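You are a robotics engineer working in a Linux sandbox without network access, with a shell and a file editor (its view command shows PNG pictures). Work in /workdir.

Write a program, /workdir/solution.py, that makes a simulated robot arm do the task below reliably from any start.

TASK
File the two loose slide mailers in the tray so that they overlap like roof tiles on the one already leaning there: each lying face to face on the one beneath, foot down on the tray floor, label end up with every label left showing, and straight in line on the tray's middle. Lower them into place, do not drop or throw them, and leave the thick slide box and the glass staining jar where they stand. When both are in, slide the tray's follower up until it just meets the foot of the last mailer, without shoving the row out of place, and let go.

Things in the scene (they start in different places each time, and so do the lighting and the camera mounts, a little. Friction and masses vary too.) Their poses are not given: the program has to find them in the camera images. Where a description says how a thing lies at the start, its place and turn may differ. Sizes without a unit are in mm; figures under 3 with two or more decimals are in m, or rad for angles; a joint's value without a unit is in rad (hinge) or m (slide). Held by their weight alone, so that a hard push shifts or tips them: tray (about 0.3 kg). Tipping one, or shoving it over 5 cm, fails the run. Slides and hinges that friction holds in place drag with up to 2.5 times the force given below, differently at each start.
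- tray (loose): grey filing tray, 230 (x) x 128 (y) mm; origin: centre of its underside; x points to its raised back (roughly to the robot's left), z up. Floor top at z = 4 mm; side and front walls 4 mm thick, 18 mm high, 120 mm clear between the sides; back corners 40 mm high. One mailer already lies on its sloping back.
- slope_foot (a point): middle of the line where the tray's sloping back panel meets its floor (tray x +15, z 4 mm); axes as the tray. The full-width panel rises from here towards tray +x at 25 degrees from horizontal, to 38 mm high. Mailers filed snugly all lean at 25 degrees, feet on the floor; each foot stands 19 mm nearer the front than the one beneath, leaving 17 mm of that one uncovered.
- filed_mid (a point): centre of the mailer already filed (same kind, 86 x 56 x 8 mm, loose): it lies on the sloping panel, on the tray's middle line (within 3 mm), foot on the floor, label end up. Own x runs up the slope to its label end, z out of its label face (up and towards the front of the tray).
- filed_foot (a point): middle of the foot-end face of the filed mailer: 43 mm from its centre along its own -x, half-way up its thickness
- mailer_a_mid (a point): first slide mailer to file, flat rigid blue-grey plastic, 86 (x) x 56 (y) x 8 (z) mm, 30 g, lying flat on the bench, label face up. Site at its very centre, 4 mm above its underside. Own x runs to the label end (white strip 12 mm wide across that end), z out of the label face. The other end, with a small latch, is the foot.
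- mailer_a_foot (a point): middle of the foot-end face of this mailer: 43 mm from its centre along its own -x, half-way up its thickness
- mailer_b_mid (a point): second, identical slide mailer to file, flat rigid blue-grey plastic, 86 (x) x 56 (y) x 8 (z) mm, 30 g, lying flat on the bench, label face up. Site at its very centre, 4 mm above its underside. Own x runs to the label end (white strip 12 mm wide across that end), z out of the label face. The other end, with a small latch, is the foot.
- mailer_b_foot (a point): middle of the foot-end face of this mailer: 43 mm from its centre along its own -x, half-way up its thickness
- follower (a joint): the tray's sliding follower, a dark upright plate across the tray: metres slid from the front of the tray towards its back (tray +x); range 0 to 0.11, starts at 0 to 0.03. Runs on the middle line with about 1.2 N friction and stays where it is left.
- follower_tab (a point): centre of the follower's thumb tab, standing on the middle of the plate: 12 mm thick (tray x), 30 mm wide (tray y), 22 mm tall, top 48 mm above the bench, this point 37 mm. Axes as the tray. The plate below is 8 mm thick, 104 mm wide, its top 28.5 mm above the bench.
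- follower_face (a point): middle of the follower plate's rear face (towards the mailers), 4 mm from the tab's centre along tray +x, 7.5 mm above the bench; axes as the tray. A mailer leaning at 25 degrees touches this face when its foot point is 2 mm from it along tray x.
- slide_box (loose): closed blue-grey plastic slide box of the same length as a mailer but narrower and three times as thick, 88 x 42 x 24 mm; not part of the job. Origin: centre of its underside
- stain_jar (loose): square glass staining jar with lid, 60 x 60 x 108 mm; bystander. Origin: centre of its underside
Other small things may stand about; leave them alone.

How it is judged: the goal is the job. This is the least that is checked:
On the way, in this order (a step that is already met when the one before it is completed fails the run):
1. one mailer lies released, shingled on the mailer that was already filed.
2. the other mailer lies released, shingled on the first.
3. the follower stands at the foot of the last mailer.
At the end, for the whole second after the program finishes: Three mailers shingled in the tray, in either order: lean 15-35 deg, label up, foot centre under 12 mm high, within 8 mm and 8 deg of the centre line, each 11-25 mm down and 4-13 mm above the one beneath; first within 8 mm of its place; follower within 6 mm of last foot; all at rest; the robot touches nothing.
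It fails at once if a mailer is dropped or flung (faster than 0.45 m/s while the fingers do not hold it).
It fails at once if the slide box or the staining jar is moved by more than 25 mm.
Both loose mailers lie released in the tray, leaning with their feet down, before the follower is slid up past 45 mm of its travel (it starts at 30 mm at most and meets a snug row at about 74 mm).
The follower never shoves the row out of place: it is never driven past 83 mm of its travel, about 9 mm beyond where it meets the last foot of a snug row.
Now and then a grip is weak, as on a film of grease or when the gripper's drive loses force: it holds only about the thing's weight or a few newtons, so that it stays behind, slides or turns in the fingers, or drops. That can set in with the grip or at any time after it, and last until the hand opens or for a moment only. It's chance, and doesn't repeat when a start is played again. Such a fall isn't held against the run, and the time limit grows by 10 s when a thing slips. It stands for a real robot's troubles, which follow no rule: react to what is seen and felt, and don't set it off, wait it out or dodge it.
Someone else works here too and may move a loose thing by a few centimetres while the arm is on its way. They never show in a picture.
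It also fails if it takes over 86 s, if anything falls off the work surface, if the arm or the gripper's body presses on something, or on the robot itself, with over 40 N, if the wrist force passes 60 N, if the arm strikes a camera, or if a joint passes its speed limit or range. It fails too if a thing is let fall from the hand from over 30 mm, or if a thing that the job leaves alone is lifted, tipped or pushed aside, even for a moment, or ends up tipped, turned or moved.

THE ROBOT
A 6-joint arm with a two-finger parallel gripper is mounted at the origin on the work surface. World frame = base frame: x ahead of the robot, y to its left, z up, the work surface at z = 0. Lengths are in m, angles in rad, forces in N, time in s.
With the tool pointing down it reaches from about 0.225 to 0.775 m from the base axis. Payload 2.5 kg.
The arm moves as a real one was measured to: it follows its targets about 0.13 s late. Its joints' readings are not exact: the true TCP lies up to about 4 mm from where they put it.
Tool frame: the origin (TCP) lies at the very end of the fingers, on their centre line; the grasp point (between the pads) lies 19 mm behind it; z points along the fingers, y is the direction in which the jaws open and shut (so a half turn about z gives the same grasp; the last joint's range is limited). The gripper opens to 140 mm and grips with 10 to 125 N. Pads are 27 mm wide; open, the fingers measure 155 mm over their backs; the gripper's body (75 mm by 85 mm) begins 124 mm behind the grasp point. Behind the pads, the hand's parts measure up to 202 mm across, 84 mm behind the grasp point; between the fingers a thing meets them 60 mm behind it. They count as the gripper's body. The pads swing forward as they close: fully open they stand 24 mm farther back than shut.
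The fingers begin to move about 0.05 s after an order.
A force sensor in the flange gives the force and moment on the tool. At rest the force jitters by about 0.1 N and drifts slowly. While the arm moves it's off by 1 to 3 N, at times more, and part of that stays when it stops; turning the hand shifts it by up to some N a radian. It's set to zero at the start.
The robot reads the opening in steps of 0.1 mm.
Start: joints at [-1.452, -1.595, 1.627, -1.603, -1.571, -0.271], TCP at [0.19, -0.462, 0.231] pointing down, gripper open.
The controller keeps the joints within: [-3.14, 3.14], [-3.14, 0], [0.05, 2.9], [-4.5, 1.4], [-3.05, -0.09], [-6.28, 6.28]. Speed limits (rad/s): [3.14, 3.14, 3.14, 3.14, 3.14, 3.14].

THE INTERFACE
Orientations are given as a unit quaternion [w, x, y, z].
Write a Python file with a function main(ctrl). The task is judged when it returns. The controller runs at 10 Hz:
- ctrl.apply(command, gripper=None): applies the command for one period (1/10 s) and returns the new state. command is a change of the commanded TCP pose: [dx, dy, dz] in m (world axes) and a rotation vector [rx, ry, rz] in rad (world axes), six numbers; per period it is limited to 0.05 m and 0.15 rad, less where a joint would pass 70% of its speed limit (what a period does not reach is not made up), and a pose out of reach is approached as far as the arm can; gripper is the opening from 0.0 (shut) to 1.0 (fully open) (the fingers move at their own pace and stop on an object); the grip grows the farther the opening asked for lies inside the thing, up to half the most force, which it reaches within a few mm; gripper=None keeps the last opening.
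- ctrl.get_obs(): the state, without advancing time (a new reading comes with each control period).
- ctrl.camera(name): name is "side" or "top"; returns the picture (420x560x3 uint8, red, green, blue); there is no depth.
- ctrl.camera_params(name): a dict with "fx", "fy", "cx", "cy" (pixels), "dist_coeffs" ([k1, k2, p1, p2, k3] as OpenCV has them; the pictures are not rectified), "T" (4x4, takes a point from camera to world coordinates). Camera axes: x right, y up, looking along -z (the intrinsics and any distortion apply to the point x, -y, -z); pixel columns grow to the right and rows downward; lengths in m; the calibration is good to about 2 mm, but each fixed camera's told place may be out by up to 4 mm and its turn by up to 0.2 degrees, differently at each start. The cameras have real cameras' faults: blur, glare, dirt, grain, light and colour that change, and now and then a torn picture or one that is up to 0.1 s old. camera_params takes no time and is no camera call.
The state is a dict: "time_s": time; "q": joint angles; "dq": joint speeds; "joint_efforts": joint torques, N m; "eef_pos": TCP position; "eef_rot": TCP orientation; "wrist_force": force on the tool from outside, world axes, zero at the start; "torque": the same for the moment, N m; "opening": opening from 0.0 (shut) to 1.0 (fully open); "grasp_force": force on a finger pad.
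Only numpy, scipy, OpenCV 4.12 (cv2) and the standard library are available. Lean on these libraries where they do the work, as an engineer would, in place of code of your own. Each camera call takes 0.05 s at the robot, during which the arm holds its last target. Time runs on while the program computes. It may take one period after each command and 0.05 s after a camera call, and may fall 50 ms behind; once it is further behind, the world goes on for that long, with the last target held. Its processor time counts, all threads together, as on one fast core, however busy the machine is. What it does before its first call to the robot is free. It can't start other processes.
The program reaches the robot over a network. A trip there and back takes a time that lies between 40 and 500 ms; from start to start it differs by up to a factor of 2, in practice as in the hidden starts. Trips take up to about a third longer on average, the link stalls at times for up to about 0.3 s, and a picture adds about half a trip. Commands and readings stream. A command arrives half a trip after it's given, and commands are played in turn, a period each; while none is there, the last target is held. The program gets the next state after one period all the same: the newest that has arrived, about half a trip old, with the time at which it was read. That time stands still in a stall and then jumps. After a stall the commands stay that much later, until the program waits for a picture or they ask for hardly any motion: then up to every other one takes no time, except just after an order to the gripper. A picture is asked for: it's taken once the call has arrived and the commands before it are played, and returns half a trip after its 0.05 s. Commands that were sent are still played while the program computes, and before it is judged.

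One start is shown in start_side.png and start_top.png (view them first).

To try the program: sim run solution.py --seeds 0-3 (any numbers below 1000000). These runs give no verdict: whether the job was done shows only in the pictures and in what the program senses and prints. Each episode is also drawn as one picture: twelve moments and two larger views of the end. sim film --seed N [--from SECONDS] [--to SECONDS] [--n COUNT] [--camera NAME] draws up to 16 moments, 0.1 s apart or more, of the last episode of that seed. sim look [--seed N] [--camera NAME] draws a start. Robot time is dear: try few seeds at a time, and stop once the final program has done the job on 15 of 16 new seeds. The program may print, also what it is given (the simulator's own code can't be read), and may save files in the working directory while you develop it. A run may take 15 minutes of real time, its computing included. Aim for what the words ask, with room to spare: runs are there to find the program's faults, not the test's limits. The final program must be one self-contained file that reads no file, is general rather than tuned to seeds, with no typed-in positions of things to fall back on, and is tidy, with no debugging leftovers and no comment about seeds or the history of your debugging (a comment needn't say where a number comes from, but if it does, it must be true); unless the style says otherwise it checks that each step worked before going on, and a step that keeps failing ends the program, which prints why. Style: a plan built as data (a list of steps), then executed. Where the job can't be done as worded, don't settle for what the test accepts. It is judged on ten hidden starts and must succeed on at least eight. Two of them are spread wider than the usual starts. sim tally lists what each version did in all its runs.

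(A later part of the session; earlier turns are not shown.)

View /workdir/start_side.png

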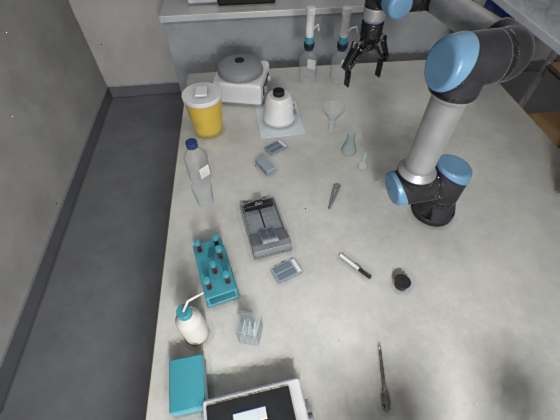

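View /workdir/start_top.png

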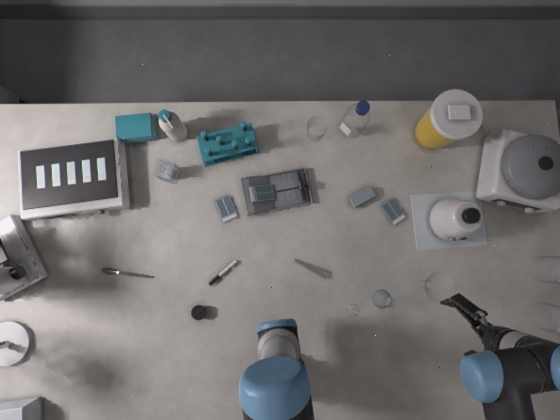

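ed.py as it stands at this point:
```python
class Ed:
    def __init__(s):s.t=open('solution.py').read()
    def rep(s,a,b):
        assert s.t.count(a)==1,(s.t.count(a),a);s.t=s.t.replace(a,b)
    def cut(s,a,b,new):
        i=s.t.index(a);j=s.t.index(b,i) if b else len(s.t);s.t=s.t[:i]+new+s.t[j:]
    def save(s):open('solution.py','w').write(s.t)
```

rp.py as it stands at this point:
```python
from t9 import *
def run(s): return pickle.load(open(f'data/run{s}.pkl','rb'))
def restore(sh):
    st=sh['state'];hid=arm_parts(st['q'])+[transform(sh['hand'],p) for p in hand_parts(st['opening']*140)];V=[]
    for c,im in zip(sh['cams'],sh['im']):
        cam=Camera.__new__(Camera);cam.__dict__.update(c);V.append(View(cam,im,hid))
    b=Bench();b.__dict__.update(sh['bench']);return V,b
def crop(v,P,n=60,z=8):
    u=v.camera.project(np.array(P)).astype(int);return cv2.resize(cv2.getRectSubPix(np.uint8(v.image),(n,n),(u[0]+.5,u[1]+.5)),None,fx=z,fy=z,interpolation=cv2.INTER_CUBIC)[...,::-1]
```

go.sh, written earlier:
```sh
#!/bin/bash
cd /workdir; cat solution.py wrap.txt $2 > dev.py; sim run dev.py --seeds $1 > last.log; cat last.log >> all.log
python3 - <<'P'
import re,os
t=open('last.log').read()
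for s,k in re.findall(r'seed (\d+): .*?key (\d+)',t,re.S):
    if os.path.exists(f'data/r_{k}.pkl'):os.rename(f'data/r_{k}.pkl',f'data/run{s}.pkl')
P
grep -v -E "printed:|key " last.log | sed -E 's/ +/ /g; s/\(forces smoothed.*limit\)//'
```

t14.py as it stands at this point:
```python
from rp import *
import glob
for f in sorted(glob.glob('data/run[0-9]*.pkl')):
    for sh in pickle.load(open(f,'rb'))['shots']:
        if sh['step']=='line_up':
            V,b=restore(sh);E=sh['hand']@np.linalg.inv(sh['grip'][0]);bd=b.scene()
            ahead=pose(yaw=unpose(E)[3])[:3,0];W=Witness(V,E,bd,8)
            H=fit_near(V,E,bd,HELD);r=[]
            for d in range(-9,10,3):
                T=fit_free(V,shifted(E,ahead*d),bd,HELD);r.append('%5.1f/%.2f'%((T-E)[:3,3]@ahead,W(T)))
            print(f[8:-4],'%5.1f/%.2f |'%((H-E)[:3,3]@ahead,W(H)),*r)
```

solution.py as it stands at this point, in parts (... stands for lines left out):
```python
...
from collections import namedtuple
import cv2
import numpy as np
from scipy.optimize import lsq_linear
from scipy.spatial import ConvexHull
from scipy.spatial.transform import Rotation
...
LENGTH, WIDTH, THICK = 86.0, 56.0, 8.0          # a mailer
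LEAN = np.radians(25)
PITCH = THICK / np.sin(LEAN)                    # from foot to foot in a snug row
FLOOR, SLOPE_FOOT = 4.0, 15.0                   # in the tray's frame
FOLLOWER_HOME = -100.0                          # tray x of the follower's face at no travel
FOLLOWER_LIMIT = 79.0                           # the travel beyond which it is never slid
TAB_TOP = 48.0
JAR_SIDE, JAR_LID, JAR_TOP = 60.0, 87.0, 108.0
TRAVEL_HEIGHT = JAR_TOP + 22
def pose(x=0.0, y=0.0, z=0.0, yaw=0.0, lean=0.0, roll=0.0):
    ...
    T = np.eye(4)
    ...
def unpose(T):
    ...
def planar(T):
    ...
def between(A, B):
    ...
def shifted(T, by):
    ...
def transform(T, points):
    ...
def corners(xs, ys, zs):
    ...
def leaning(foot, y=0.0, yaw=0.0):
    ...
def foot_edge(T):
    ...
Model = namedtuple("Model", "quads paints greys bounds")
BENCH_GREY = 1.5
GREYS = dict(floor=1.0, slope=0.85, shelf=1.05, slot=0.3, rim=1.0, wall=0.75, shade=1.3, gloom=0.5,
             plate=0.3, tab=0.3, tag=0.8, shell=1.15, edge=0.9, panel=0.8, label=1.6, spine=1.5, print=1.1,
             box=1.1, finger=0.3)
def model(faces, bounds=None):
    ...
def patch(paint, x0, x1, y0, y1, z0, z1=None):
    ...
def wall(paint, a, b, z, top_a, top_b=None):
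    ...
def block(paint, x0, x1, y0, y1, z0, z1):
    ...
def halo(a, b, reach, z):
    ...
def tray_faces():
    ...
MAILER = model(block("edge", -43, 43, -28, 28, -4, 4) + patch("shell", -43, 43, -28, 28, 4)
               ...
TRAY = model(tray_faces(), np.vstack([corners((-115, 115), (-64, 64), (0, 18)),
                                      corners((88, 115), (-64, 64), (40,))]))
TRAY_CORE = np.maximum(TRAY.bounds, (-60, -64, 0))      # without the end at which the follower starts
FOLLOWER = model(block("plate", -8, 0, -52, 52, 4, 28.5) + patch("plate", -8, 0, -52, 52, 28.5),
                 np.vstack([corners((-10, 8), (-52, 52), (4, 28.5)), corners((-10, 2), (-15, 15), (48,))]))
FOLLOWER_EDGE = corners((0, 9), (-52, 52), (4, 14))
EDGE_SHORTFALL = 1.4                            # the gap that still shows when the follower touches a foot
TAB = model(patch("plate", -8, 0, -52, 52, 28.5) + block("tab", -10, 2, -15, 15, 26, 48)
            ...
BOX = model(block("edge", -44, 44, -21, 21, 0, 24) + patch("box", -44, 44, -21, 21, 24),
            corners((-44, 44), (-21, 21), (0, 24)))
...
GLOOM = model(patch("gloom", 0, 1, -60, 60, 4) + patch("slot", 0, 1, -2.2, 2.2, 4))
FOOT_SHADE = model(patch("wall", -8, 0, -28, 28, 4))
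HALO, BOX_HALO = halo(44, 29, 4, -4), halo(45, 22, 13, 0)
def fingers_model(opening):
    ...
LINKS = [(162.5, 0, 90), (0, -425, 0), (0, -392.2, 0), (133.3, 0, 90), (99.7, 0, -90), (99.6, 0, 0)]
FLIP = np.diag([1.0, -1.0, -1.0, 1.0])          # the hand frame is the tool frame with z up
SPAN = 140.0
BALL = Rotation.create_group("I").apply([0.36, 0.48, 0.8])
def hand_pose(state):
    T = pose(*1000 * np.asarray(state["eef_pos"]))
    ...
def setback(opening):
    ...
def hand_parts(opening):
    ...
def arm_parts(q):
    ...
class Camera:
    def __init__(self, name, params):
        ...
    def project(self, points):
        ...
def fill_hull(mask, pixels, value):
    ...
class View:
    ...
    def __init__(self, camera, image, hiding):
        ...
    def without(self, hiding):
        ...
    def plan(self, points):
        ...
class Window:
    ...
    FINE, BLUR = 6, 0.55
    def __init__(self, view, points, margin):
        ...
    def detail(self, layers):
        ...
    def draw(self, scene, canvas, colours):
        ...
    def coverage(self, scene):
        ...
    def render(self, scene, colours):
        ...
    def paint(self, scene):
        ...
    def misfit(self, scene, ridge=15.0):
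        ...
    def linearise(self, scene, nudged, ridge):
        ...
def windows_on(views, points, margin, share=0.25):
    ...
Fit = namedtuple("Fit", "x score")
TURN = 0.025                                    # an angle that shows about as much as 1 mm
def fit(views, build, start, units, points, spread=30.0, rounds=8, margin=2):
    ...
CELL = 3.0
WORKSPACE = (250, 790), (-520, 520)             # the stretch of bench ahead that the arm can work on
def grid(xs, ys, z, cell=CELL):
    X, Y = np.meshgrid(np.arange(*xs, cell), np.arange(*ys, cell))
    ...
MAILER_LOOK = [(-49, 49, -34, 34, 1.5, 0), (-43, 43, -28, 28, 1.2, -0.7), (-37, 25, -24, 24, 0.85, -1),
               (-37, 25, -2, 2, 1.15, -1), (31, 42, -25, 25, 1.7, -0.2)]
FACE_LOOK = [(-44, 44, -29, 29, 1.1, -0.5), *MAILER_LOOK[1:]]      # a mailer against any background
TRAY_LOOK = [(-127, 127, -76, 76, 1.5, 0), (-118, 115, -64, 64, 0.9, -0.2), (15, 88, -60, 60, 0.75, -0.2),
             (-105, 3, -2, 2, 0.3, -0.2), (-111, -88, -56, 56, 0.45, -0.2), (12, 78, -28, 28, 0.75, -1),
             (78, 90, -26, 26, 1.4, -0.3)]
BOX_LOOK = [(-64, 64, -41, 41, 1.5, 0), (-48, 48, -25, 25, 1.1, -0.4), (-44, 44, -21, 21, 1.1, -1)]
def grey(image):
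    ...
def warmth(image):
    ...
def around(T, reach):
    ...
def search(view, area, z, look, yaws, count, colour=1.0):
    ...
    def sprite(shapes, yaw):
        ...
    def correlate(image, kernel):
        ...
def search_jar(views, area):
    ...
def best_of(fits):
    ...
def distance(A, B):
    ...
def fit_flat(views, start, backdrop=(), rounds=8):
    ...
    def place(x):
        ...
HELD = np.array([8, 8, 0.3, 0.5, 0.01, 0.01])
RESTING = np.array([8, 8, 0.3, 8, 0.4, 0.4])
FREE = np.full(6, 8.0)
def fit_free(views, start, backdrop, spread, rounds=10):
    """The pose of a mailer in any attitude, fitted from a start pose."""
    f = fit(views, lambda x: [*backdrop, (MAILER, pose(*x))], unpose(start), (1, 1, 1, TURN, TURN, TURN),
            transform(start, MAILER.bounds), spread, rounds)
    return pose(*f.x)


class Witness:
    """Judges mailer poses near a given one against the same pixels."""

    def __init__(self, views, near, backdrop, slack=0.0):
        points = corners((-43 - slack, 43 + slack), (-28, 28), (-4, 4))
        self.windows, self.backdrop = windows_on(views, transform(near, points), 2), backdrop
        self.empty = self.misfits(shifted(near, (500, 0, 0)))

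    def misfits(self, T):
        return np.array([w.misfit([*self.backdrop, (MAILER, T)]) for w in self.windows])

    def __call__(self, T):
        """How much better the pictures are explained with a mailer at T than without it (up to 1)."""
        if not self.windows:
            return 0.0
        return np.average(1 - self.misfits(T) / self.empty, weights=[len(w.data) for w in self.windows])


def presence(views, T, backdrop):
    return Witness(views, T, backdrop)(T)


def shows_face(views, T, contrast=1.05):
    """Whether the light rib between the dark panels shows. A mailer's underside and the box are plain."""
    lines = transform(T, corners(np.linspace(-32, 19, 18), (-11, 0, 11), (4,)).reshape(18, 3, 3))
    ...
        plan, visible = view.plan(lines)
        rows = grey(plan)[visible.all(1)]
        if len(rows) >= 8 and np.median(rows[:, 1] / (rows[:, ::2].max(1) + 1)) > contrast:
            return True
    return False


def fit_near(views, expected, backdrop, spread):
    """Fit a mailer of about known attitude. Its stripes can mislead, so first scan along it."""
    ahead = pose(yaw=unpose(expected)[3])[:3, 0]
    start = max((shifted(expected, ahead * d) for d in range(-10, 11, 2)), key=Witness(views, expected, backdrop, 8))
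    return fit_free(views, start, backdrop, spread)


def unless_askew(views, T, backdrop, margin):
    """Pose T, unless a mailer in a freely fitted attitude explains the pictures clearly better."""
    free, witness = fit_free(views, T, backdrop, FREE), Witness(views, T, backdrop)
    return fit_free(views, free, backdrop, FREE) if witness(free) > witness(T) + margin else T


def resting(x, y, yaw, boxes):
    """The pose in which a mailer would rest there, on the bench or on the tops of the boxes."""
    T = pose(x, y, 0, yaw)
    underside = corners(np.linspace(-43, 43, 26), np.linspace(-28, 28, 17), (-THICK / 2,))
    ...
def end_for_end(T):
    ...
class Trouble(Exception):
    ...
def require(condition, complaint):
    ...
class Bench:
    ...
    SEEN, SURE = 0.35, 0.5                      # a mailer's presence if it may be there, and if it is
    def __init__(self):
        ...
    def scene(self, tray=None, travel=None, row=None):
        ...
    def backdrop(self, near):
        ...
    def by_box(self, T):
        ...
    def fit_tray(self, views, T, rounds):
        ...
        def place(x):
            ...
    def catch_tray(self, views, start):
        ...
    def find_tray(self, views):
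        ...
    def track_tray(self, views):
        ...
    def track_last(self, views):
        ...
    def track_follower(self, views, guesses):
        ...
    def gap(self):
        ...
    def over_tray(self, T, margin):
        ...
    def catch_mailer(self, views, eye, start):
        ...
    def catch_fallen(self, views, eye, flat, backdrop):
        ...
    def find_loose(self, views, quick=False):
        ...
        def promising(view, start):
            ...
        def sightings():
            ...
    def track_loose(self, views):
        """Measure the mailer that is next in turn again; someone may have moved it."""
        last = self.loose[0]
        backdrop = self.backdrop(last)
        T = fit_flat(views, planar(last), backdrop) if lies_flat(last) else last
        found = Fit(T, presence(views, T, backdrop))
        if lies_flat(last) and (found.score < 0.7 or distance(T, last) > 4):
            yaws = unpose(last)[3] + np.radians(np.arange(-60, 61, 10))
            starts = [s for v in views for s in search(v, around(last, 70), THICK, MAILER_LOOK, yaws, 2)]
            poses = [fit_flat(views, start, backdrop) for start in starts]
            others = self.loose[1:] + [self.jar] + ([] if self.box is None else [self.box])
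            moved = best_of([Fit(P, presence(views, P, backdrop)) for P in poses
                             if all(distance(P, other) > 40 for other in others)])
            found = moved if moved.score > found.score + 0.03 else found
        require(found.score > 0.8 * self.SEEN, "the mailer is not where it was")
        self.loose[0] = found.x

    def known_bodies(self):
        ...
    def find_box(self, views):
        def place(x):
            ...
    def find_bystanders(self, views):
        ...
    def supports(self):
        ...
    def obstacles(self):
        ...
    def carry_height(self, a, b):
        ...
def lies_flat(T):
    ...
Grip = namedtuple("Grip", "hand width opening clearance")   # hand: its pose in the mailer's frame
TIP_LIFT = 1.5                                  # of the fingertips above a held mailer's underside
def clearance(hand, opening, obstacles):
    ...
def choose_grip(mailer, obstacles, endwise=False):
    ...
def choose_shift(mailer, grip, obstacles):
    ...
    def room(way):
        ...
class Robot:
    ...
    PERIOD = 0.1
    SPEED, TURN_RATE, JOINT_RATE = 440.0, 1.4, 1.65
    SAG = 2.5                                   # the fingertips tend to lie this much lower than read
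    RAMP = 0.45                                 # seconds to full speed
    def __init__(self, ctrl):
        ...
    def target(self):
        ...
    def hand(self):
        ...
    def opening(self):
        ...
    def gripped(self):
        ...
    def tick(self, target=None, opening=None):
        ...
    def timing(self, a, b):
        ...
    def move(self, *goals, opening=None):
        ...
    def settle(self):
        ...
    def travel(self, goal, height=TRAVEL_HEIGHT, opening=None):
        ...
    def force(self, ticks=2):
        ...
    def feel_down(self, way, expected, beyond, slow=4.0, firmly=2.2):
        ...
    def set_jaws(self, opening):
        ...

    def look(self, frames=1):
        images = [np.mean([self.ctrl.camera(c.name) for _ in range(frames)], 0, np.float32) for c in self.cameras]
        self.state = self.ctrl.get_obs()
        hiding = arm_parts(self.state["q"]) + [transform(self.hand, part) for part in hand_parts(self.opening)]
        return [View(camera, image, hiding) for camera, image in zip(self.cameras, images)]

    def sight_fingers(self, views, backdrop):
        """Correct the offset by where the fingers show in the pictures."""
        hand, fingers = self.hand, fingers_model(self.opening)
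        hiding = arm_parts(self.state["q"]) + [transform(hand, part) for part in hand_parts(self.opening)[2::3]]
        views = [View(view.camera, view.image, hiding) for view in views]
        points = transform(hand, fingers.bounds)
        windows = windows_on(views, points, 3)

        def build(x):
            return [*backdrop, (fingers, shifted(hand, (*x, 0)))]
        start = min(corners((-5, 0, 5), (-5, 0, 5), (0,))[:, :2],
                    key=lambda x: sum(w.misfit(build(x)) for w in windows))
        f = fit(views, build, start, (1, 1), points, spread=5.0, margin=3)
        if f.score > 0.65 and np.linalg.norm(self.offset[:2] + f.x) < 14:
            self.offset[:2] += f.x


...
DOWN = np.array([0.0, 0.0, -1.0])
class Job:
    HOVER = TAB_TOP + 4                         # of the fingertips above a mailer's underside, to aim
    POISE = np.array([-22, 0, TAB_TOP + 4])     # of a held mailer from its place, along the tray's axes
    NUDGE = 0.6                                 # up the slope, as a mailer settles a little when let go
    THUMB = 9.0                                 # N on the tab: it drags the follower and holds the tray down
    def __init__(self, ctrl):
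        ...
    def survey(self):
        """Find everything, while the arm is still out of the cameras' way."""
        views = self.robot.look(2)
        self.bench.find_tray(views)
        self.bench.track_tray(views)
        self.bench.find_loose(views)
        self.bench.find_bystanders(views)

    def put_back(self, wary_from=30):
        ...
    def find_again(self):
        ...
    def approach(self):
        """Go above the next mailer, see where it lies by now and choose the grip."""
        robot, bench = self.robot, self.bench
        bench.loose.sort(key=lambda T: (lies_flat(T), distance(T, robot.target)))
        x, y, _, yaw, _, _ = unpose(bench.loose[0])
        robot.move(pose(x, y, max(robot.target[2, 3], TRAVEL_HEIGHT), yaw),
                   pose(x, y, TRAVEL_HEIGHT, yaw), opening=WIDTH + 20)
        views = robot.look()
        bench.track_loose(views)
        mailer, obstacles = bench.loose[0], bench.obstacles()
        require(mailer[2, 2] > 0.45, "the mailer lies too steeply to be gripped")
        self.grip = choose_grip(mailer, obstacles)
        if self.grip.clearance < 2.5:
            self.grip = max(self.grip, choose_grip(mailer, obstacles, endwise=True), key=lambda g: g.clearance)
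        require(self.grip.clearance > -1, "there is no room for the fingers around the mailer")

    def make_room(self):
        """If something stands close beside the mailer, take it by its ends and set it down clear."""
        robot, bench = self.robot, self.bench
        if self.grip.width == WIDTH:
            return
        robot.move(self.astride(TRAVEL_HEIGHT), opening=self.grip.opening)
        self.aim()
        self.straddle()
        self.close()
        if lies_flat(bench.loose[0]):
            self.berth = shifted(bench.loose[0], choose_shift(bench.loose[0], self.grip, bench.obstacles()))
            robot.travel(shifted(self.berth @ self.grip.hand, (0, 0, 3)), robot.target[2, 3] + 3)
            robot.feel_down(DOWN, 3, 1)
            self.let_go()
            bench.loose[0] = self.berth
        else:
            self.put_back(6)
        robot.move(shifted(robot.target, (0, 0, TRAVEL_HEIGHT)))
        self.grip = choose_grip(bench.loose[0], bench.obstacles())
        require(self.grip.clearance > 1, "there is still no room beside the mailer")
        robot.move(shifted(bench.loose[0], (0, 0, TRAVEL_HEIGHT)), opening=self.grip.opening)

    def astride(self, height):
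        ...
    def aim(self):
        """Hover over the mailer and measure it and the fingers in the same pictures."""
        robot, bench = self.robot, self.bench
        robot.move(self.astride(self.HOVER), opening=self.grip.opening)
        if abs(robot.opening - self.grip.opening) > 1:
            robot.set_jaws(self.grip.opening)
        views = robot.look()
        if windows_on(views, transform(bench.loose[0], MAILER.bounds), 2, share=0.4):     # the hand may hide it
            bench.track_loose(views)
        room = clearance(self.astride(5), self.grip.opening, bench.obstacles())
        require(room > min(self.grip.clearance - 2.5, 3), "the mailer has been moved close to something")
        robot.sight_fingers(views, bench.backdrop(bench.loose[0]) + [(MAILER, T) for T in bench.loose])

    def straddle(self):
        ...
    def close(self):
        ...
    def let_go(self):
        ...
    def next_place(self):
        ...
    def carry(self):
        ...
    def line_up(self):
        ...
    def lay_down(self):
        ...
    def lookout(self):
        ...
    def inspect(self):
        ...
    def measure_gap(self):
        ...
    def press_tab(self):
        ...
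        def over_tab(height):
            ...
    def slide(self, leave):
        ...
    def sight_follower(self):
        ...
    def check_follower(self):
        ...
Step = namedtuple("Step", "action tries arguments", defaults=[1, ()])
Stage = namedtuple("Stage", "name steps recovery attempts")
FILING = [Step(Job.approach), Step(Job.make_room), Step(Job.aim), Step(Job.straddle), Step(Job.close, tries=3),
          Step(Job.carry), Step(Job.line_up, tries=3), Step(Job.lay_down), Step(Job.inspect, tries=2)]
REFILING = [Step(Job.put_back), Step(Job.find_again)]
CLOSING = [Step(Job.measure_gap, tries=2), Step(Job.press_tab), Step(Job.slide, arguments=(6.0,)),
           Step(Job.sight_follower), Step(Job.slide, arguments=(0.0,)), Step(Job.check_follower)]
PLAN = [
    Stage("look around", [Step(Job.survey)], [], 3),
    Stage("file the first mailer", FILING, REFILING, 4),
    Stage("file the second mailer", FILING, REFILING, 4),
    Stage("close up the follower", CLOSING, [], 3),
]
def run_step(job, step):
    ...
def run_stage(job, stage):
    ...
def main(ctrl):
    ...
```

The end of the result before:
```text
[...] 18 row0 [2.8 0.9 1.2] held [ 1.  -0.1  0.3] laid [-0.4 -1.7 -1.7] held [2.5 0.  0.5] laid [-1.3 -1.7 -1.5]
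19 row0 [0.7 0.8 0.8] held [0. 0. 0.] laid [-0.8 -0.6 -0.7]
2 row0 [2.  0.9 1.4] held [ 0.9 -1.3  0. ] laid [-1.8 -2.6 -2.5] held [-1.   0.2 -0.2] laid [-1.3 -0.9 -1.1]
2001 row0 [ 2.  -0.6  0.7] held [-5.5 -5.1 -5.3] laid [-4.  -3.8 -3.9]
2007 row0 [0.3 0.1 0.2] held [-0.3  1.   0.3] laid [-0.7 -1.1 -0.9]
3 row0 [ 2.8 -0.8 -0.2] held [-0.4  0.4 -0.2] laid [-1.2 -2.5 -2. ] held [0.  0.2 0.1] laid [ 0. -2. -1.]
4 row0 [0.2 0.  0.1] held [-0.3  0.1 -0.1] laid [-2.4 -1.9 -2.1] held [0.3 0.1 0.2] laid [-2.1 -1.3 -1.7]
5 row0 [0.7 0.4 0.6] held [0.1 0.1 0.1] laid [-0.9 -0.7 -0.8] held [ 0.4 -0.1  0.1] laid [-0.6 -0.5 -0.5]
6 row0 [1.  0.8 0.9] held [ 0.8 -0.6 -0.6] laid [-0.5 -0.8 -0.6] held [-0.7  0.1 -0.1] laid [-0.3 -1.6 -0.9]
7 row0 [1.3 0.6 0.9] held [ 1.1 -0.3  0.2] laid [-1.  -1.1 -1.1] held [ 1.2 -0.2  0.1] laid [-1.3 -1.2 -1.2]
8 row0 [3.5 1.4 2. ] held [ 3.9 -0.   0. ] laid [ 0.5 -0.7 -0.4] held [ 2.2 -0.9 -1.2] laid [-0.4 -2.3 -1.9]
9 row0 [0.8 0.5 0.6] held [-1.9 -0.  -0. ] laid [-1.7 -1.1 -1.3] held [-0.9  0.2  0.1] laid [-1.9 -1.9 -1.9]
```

```bash
cd /workdir && cp solution.py v_2000.py && python3 - <<'E'
from ed import *
e=Ed()
e.rep('''    def __init__(self, views, near, backdrop, slack=0.0):
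        points = corners((-43 - slack, 43 + slack), (-28, 28), (-4, 4))
        self.windows, self.backdrop = windows_on(views, transform(near, points), 2), backdrop
''','''    def __init__(self, views, near, backdrop, slack=0.0, ridge=15.0):
        points = corners((-43 - slack, 43 + slack), (-28, 28), (-4, 4))
        self.windows, self.backdrop, self.ridge = windows_on(views, transform(near, points), 2), backdrop, ridge
''')
e.rep('''[w.misfit([*self.backdrop, (MAILER, T)]) for w in self.windows]''','''[w.misfit([*self.backdrop, (MAILER, T)], self.ridge) for w in self.windows]''')
e.rep('''    """Judges mailer poses near a given one against the same pixels."""''','''    """Judges mailer poses near a given one against the same pixels. A low ridge allows for odd light."""''')
e.cut('def fit_near','def unless_askew','''def fit_near(views, expected, backdrop, spread):
    """Fit a mailer of about known attitude. Its stripes can mislead, so first scan along it.

    The second scan trusts the usual greys less: lit from behind, the end face outshines the label.
    """
    start, ahead = expected, pose(yaw=unpose(expected)[3])[:3, 0]
    for offsets, ridge in ((np.linspace(-10, 10, 11), 15.0), (np.linspace(-6, 6, 9), 1.0)):
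        start = max([shifted(start, ahead * d) for d in offsets], key=Witness(views, start, backdrop, 8, ridge))
    return fit_free(views, start, backdrop, spread)


''')
e.save()
E
python3 t14.py | cut -c1-18 | tr '\n' ' '; python3 t6.py | grep foot | cut -c1-70
cat > t17.py <<'E'
from rp import *
import glob
def P(V,T,bd,halo,ridge):
    W=windows_on(V,transform(T,MAILER.bounds),2)
    if not W:return 0
    return np.average([1-w.misfit(([(HALO,T)] if halo else [])+bd+[(MAILER,T)],ridge)/w.misfit(bd+[(MAILER,shifted(T,(500,0,0)))],ridge) for w in W],weights=[len(w.data) for w in W])
A=[];rng=np.random.default_rng(0)
for f in sorted(glob.glob('data/run[0-9]*.pkl')):
    for sh in pickle.load(open(f,'rb'))['shots']:
        if sh['step']=='approach':
            V,b=restore(sh);T=b.loose[0]
            if not lies_flat(T):continue
            bd=b.backdrop(T);T0=T
            try:b.track_loose(V)
            except Trouble:print('trouble')
            T=b.loose[0];e=V[1].camera.T[:3,3]-T[:3,3]
            print(f[8:-4],T[:2,3].round(),'moved %.0f'%distance(T,T0),'share',[round(Window(v,transform(T,MAILER.bounds),2).share,2) for v in V],'tan %.2f'%(np.hypot(*e[:2])/e[2]),np.array([P(V,T,bd,h,15) for h in (0,1)]),shows_face(V,T))
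print([v.camera.T[:3,3] for v in V])
E
python3 t17.py
```

```text
0   4.9/0.62 | -11 0   5.2/0.65 | -11 1  -2.3/0.72 |  -2 1   3.1/0.73 |   0 10  -2.8/0.73 |  - 10   3.4/0.72 | -1 11   0.8/0.66 | -1 11   0.2/0.67 | -1 116  -1.4/0.71 |   116   4.2/0.75 | - 12   0.8/0.66 |    12   2.1/0.71 |    122   0.8/0.78 |   122   2.2/0.80 | - 13   2.5/0.68 |    13   5.3/0.64 |  - 132  -0.6/0.78 |   132   2.5/0.72 |   14   2.2/0.72 | -1 14   3.1/0.70 | -1 15  -2.4/0.33 |  - 15   2.6/0.72 |    16   1.0/0.77 |    16   3.2/0.73 |  - 17   0.3/0.78 |    17   1.1/0.79 |    18   2.6/0.74 | -1 18   5.2/0.70 | -1 19   2.2/0.71 | -1 2   1.4/0.69 |   0 2  -1.1/0.64 |  -1 2001  -1.2/0.50 |  2007  -1.9/0.62 |  3   3.2/0.64 | -12 3   1.5/0.66 |  -4 4  -4.2/0.64 |  -4 4   4.7/0.67 | -11 5  -2.7/0.71 |  -2 5   2.6/0.69 |  -8 6  -0.3/0.75 |  -1 6   1.3/0.75 |  -5 7  -2.0/0.70 |  -2 7   3.5/0.69 | -13 8  -0.7/0.55 |  -0 8   3.2/0.57 |  -9 9  -5.4/0.75 |  -5 9   0.0/0.70 |   0 0 foot [14.57  1.09] [15.57  1.25] fol 21.1 t 0.58 0.27 cands [ 0.81  
1 foot [15.41  0.22] [15.44 -0.56] fol 13.2 t 0.74 0.33 cands [ 0.64  
2 foot [15.7   0.47] [16.32  0.53] fol 2.1 t 0.62 0.28 cands [ 0.78  0
3 foot [15.5  -0.37] [16.11 -0.57] fol 3.2 t 0.68 0.29 cands [ 0.73  0
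4 foot [15.61 -1.09] [16.48 -1.31] fol 5.7 t 0.73 0.30 cands [ 0.8   0
5 foot [14.78 -1.22] [15.22 -1.34] fol 1.7 t 0.71 0.29 cands [ 0.76  0
6 foot [15.04  0.64] [15.77  0.59] fol 9.9 t 0.43 0.19 cands [ 0.72  0
7 foot [13.89  1.75] [14.81  2.06] fol 23.6 t 0.48 0.21 cands [ 0.76  
8 foot [14.92 -0.35] [15.7  -0.73] fol 11.2 t 0.49 0.23 cands [ 0.82  
9 foot [15.37  2.27] [16.05  2.36] fol 28.7 t 0.47 0.19 cands [ 0.73  
10 foot [15.32 -2.73] [16.26 -2.82] fol 25.7 t 0.47 0.19 cands [ 0.72 
11 foot [15.11  1.87] [15.48  2.11] fol 3.5 t 0.49 0.19 cands [ 0.88  
12 foot [15.14 -1.  ] [15.59 -1.39] fol 3.1 t 0.44 0.23 cands [ 0.61  
13 foot [14.54  2.3 ] [14.97  2.47] fol -0.6 t 0.43 0.17 cands [ 0.84 
14 foot [15.3   1.34] [16.12  0.47] fol 21.1 t 0.43 0.18 cands [ 0.74 
15 foot [15.63 -2.  ] [16.23 -2.44] fol 12.1 t 0.44 0.18 cands [ 0.81 
16 foot [14.99 -2.15] [16.03 -2.72] fol 24.9 t 0.44 0.18 cands [ 0.82 
17 foot [14.75 -0.88] [15.84 -0.99] fol 17.2 t 0.41 0.18 cands [ 0.8  
18 foot [15.36 -0.26] [16.3  -0.37] fol 18.2 t 0.63 0.26 cands [ 0.72 
19 foot [14.97  0.44] [15.43  0.65] fol 15.5 t 0.58 0.25 cands [ 0.79 
0 [ 535. -410.] moved 1 share [0.86, 1.0] tan 1.22 [0.8  0.83] True
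0 [ 618. -266.] moved 1 share [0.4, 1.0] tan 1.06 [0.82 0.86] True
1 [ 596. -356.] moved 1 share [0.69, 1.0] tan 1.16 [0.66 0.76] True
1 [548. 362.] moved 0 share [0.0, 0.96] tan 0.41 [0.59 0.73] True
1 [548. 363.] moved 0 share [0.0, 0.96] tan 0.41 [0.6  0.73] True
10 [ 595. -225.] moved 1 share [0.13, 1.0] tan 0.99 [0.88 0.91] True
10 [442. 293.] moved 1 share [0.01, 0.95] tan 0.51 [0.8  0.84] True
11 [ 375. -444.] moved 0 share [0.79, 1.0] tan 1.23 [0.8  0.84] True
11 [ 552. -398.] moved 1 share [0.81, 1.0] tan 1.15 [0.87 0.89] True
116 [ 565. -229.] moved 0 share [0.09, 1.0] tan 1.03 [0.9  0.92] True
116 [326. 329.] moved 0 share [0.27, 0.99] tan 0.55 [0.82 0.86] True
12 [ 422. -257.] moved 2 share [0.26, 1.0] tan 1.06 [0.79 0.79] True
12 [469. 404.] moved 0 share [0.0, 0.99] tan 0.38 [0.58 0.67] True
122 [ 449. -312.] moved 0 share [0.74, 1.0] tan 1.07 [0.83 0.85] True
122 [565. 310.] moved 24 share [0.0, 0.92] tan 0.42 [0.81 0.85] True
13 [ 387. -366.] moved 32 share [0.62, 1.0] tan 1.17 [0.9 0.9] True
13 [ 635. -337.] moved 1 share [0.69, 1.0] tan 1.11 [0.82 0.85] True
132 [ 552. -354.] moved 0 share [0.56, 1.0] tan 1.15 [0.84 0.86] True
132 [589. 366.] moved 1 share [0.0, 1.0] tan 0.39 [0.78 0.81] True
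14 [ 677. -219.] moved 1 share [0.17, 1.0] tan 0.99 [0.86 0.89] True
14 [564. 275.] moved 0 share [0.0, 0.89] tan 0.47 [0.89 0.88] True
15 [ 579. -259.] moved 0 share [0.39, 1.0] tan 1.03 [0.81 0.85] False
15 [ 552. -156.] moved 2 share [0.03, 1.0] tan 0.93 [0.56 0.65] False
15 [434. 440.] moved 0 share [0.0, 0.88] tan 0.37 [0.84 0.9 ] True
16 [ 394. -343.] moved 1 share [0.43, 1.0] tan 1.16 [0.81 0.82] True
16 [433. 354.] moved 20 share [0.07, 0.88] tan 0.45 [0.75 0.81] True
17 [ 521. -352.] moved 0 share [0.91, 1.0] tan 1.15 [0.85 0.87] True
17 [477. 158.] moved 1 share [0.28, 0.99] tan 0.62 [0.82 0.84] True
18 [ 608. -237.] moved 0 share [0.24, 1.0] tan 1.00 [0.89 0.89] True
18 [594. 405.] moved 34 share [0.0, 1.0] tan 0.34 [0.8  0.83] True
19 [ 517. -269.] moved 1 share [0.5, 1.0] tan 1.04 [0.86 0.89] True
19 [554. 355.] moved 0 share [0.0, 0.96] tan 0.39 [0.83 0.88] True
2 [ 463. -273.] moved 19 share [0.69, 1.0] tan 1.06 [0.86 0.88] True
2 [ 573. -364.] moved 1 share [0.83, 1.0] tan 1.14 [0.74 0.75] True
2001 [ 558. -288.] moved 0 share [0.62, 1.0] tan 1.08 [0.71 0.75] True
trouble
2001 [455. 356.] moved 0 share [0.0, 0.89] tan 0.44 [0.28 0.38] True
2001 [456. 356.] moved 0 share [0.0, 0.88] tan 0.44 [0.28 0.4 ] True
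2007 [ 408. -353.] moved 1 share [0.55, 1.0] tan 1.14 [0.77 0.8 ] True
trouble
2007 [493. 356.] moved 0 share [0.0, 0.79] tan 0.39 [0.11 0.11] False
2007 [514. 329.] moved 2 share [0.0, 0.84] tan 0.42 [0.79 0.86] True
3 [ 512. -368.] moved 0 share [0.52, 1.0] tan 1.20 [0.78 0.79] True
3 [ 513. -370.] moved 1 share [0.55, 1.0] tan 1.20 [0.8  0.81] True
3 [526. 361.] moved 25 share [0.0, 1.0] tan 0.42 [0.78 0.82] True
4 [ 423. -286.] moved 0 share [0.62, 1.0] tan 1.06 [0.78 0.81] True
4 [459. 278.] moved 0 share [0.06, 1.0] tan 0.49 [0.8  0.83] True
5 [ 546. -258.] moved 0 share [0.29, 1.0] tan 1.05 [0.86 0.88] True
5 [481. 392.] moved 1 share [0.0, 0.76] tan 0.39 [0.59 0.65] True
6 [ 502. -370.] moved 2 share [0.6, 1.0] tan 1.16 [0.74 0.76] True
6 [ 496. -264.] moved 1 share [0.47, 1.0] tan 1.05 [0.7  0.73] True
7 [ 578. -307.] moved 1 share [0.52, 1.0] tan 1.08 [0.82 0.87] True
7 [559. 279.] moved 0 share [0.0, 0.98] tan 0.46 [0.88 0.9 ] True
8 [ 599. -387.] moved 1 share [0.77, 1.0] tan 1.15 [0.8  0.83] True
8 [394. 266.] moved 16 share [0.27, 1.0] tan 0.54 [0.69 0.75] True
9 [ 479. -379.] moved 3 share [0.9, 1.0] tan 1.18 [0.71 0.71] True
9 [ 522. -224.] moved 20 share [0.23, 1.0] tan 1.01 [0.9 0.9] True
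[array([ 376.52,   18.53, 1211.56]), array([651.89, 734.23, 959.07])]
```

```bash
cd /workdir && python3 - <<'E'
from ed import *
e=Ed()
e.rep('''    def misfits(self, T):
        return np.array([w.misfit([*self.backdrop, (MAILER, T)], self.ridge) for w in self.windows])

    def __call__(self, T):''','''    def misfits(self, T, shadow=False):
        scene = ([(HALO, T)] if shadow else []) + [*self.backdrop, (MAILER, T)]
        return np.array([w.misfit(scene, self.ridge) for w in self.windows])

    def __call__(self, T, shadow=False):''')
e.rep('1 - self.misfits(T) / self.empty','1 - self.misfits(T, shadow) / self.empty')
e.rep('''def presence(views, T, backdrop):
    return Witness(views, T, backdrop)(T)''','''def presence(views, T, backdrop, shadow=False):
    return Witness(views, T, backdrop)(T, shadow)''')
e.rep('''        found = Fit(T, presence(views, T, backdrop))
        if lies_flat(last) and (found.score < 0.7 or''','''        found = Fit(T, presence(views, T, backdrop, shadow=lies_flat(T)))
        if lies_flat(last) and (found.score < 0.75 or''')
e.rep('Fit(P, presence(views, P, backdrop)) for P in poses','Fit(P, presence(views, P, backdrop, shadow=True)) for P in poses')
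e.rep('''        require(found.score > 0.8 * self.SEEN, "the mailer is not where it was")''','''        enough = self.SEEN * (0.5 if shows_face(views, found.x) else 0.85)
        require(found.score > enough, "the mailer is not where it was")''')
e.rep('''        self.bench.track_tray(views)
        self.bench.find_loose(views)''','''        self.bench.track_tray(views)
        self.bench.track_last(views)
        self.bench.find_loose(views)''')
e.rep('''        x, y, _, yaw, _, _ = unpose(bench.loose[0])
        robot.move(pose(x, y, max''','''        x, y, yaw = planar(robot.out_of_sightline(bench.loose[0]))
        robot.move(pose(x, y, max''')
e.rep('''    def sight_fingers(self''','''    def out_of_sightline(self, T):
        """Pose T, shifted just so far that the hand above it leaves T's surroundings open to the side camera."""
        sight = T[:3, 3] - self.cameras[-1].T[:3, 3]
        reach = np.linalg.norm(sight[:2])
        back = max(95 - TRAVEL_HEIGHT * reach / -sight[2], 0)
        return shifted(T, sight * (1, 1, 0) * back / reach)

    def sight_fingers(self''')
e.rep('''        robot.move(self.astride(TRAVEL_HEIGHT), opening=self.grip.opening)
        self.aim()''','''        self.aim()''')
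e.rep('''        robot.move(shifted(bench.loose[0], (0, 0, TRAVEL_HEIGHT)), opening=self.grip.opening)
''','')
e.rep('''        robot.move(self.astride(self.HOVER), opening=self.grip.opening)''','''        robot.move(self.astride(TRAVEL_HEIGHT), self.astride(self.HOVER), opening=self.grip.opening)''')
e.save()
E
./go.sh 2001,2007
```

```text
seed 2001: ran (60.22 s, 5.36 s of it while the program computed)
 peaks : {'wrist_N': 10.74, 'joint_speed': 0.54}
 0.5 survey: tray[623.4 43.4 108.5] foot[15.67 -1.34] fol 23.8 [ 558.4 -288.2 4. -113.9 -0. 0. ] [ 455.4 356.5 4. -163.5 -0. 0. ] | ower[22.4]@0.92 tray[-0.6 -0.1 0.3]@0.81
 5.8 approach: moved 0.1 open 76.0 dx 0 clear 29.9 | P0.75
 7.0 aim: moved 0.3 open 76.0 dx 0 clear 29.9 | P0.76 gers[-4.5 4. ]@0.90
 10.8 straddle: off[-4.54 4.05 -2.59] | feel True -0.1
 11.6 close: | jaw 53.5/41N
 14.8 carry: |
 15.0 line_up: off[-4.17 4. -2.59] | tray[-0.3 0. 0.1]@0.77 near[-0.3 -0.7 0.2 0.4 0. 0.2] P0.55 P0.55
 19.2 lay_down: | feel True -0.4 jaw 67.9/0N
 19.5 inspect: feet [15.67 -3.61] y [-1.09 0.18] yaw 0.7 fol 23.8 gap 68.8 | tray[-0.1 0.1 -0. ]@0.80 near[ 2.7 0.2 1. 1.2 -5.2 0.7] P0.58 P0.58
 22.0 approach: moved 0.4 open 76.0 dx 0 clear 165.8 | P0.56 P0.56 P0.09
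 23.6 aim: moved 0.4 open 76.0 dx 0 clear 165.8 | P0.47 P0.35 P0.09 gers[ 2.8 -4.1]@0.64
 27.5 straddle: off[-4.17 4. -2.47] | feel True +0.1
 28.3 close: | jaw 53.5/41N
 30.6 carry: |
 30.8 line_up: off[-3.99 4.02 -2.47] | tray[ 0.6 0.2 -0.1]@0.74 near[-0.1 -0.4 -0. 0.2 0. 0.1] P0.57 P0.57
 35.0 lay_down: | feel True -0.5 jaw 67.9/0N
 35.2 s, inspect: the mailer does not lie snugly on the one beneath
 35.5 s, inspect: the mailer does not lie snugly on the one beneath
 35.5 inspect: feet [15.67 -3.61] y [-1.09 0.18] yaw 0.7 fol 23.8 gap 68.8 | tray[-0.1 -0.1 0.1]@0.78 near[ 3.7 0.2 2. -0.1 -3.7 -0. ] P0.57 P0.57 tray[-0.1 -0. -0. ]@0.78 near[ 3.8 0.2 2. 0.1 -3.6 -0.5] P0.57 P0.57
 36.1 find_again: tray[623.1 44.2 108.5] foot[15.67 -1.34] fol 23.8 [617.5 59.6 27. 108.5 23.5 0.2] | tray[ 0.7 -0.1 -0. ]@0.61
 37.8 approach: moved 0.0 open 76.0 dx 0 clear 11.0 | P0.59
 39.4 aim: moved 0.0 open 76.0 dx 0 clear 11.0 | P0.56 gers[ 0.5 -1.6]@0.80
 43.0 straddle: off[-3.53 2.38 -2.47] | feel False -1.0
 43.8 close: | jaw 53.5/41N
 44.9 carry: |
 45.1 line_up: off[-3.92 3.73 -2.47] | tray[-0.2 0.1 0.1]@0.73 near[ 2.6 -0.1 -1. 0.1 -0. 0. ] P0.61 P0.61
 48.7 lay_down: | feel True -2.3 jaw 67.9/0N
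 48.9 inspect: feet [ 15.67 -3.61 -26.2 ] y [-1.09 0.18 -0.08] yaw -0.2 fol 23.8 gap 46.5 | tray[-0.4 0. -0. ]@0.78 near[-2.9 -0.2 2.3 0.2 -1.3 -1.2] P0.59 P0.59
 49.8 measure_gap: feet [ 15.67 -3.61 -26.83] y [-1.09 0.18 -0.06] yaw -0.3 fol 23.8 gap 45.9 | tray[ 0.7 -0. -0. ]@0.76 ower[22.4]@0.93 P0.57
 53.4 press_tab: | tray[ 0.4 0.1 -0. ]@0.75 feel True +0.0
 55.9 sight_follower: | tray[ 0. -0.1 0.2]@0.73 ower[61.7]@0.76
 58.7 check_follower: feet [ 15.67 -3.61 -26.4 ] y [-1.09 0.18 -0. ] yaw -0.5 fol 69.0 gap 1.0 | tray[-0.4 0. -0.2]@0.72 ower[67.6]@0.74 P0.50
 Done: the feet stand 19.3 and 22.8 mm apart, within 1.3 mm of the middle line; the gap at the follower is 1.0 mm.
seed 2007: ran (45.5 s, 1.82 s of it while the program computed)
 peaks : {'wrist_N': 17.86, 'joint_speed': 0.52}; upsets: ['mailer_a was moved 34 mm at 19.1 s']
 0.6 survey: tray[ 674.3 -105.2 96.4] foot[15.49 0.37] fol 2.3 [ 408.5 -353.4 4. 168.9 -0. 0. ] [493.4 355.6 4. 128.9 -0. 0. ] | ower[0.9]@0.96 tray[-0.3 -0. 0.2]@0.87
 4.3 approach: moved 0.7 open 76.0 dx 0 clear 170.3 | P0.81
 5.6 aim: moved 0.3 open 76.0 dx 0 clear 170.3 | P0.84 gers[-3.1 2. ]@0.97
 9.6 straddle: off[-3.05 1.97 -2.23] | feel True +0.3
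 10.4 close: | jaw 53.5/41N
 12.7 carry: |
 13.0 line_up: off[-2.71 1.06 -2.23] | tray[-0. 0. -0.]@0.85 near[-1.8 -0.5 0.7 0. 0. 0. ] P0.62 P0.62
 17.4 lay_down: | feel True -1.1 jaw 67.9/0N
 17.7 inspect: feet [15.49 -3.17] y [ 0.52 -0.16] yaw 0.1 fol 2.3 gap 91.1 | tray[-0.2 0. 0.1]@0.86 near[ 0.8 -0.1 0.7 0.3 -1.7 -0.6] P0.69 P0.69
 20.3 approach: moved 33.5 open 76.0 dx 0 clear 88.8 | P0.21 P0.33 P0.22 P0.78 P0.19
 21.9 aim: moved 0.4 open 76.0 dx 0 clear 88.8 | P0.82 gers[ 2.9 -1.7]@0.95
 25.6 straddle: off[ 0.18 -0.63 -2.58] | feel True -0.3
 26.4 close: | jaw 53.5/41N
 28.9 carry: |
 29.2 line_up: off[-0.96 -0.06 -2.58] | tray[ 0.6 -0. -0.1]@0.82 near[ 1.1 2.1 -0.9 -0.1 -0. -0. ] P0.68 P0.68
 33.1 lay_down: | feel True -1.0 jaw 67.9/0N
 33.4 inspect: feet [ 15.49 -3.17 -22.44] y [ 0.52 -0.16 0.26] yaw 0.5 fol 2.3 gap 71.6 | tray[-0.1 0. 0.1]@0.84 near[ 1.1 0.4 1.4 0.4 -0.4 -0.1] P0.68 P0.68
 34.3 measure_gap: feet [ 15.49 -3.17 -22.93] y [ 0.52 -0.16 0.24] yaw 0.5 fol 2.0 gap 71.4 | tray[ 0.4 0. -0. ]@0.82 ower[0.6]@0.96 P0.66
 37.9 press_tab: | tray[ 0.1 -0. -0. ]@0.81 feel True -0.0
 41.1 sight_follower: | tray[-0.2 -0. -0. ]@0.81 ower[65.9]@0.85
 44.0 check_follower: feet [ 15.49 -3.17 -22.18] y [ 0.52 -0.16 0.31] yaw 0.3 fol 73.6 gap 0.7 | tray[ 0.1 -0.1 0.2]@0.80 ower[72.2]@0.81 P0.52
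 Done: the feet stand 18.7 and 19.0 mm apart, within 0.4 mm of the middle line; the gap at the follower is 0.7 mm.
seed 2001 drawn, picture: /workdir/pics/film_65_2001.png
seed 2007 drawn, picture: /workdir/pics/film_65_2007.png
2 run
```

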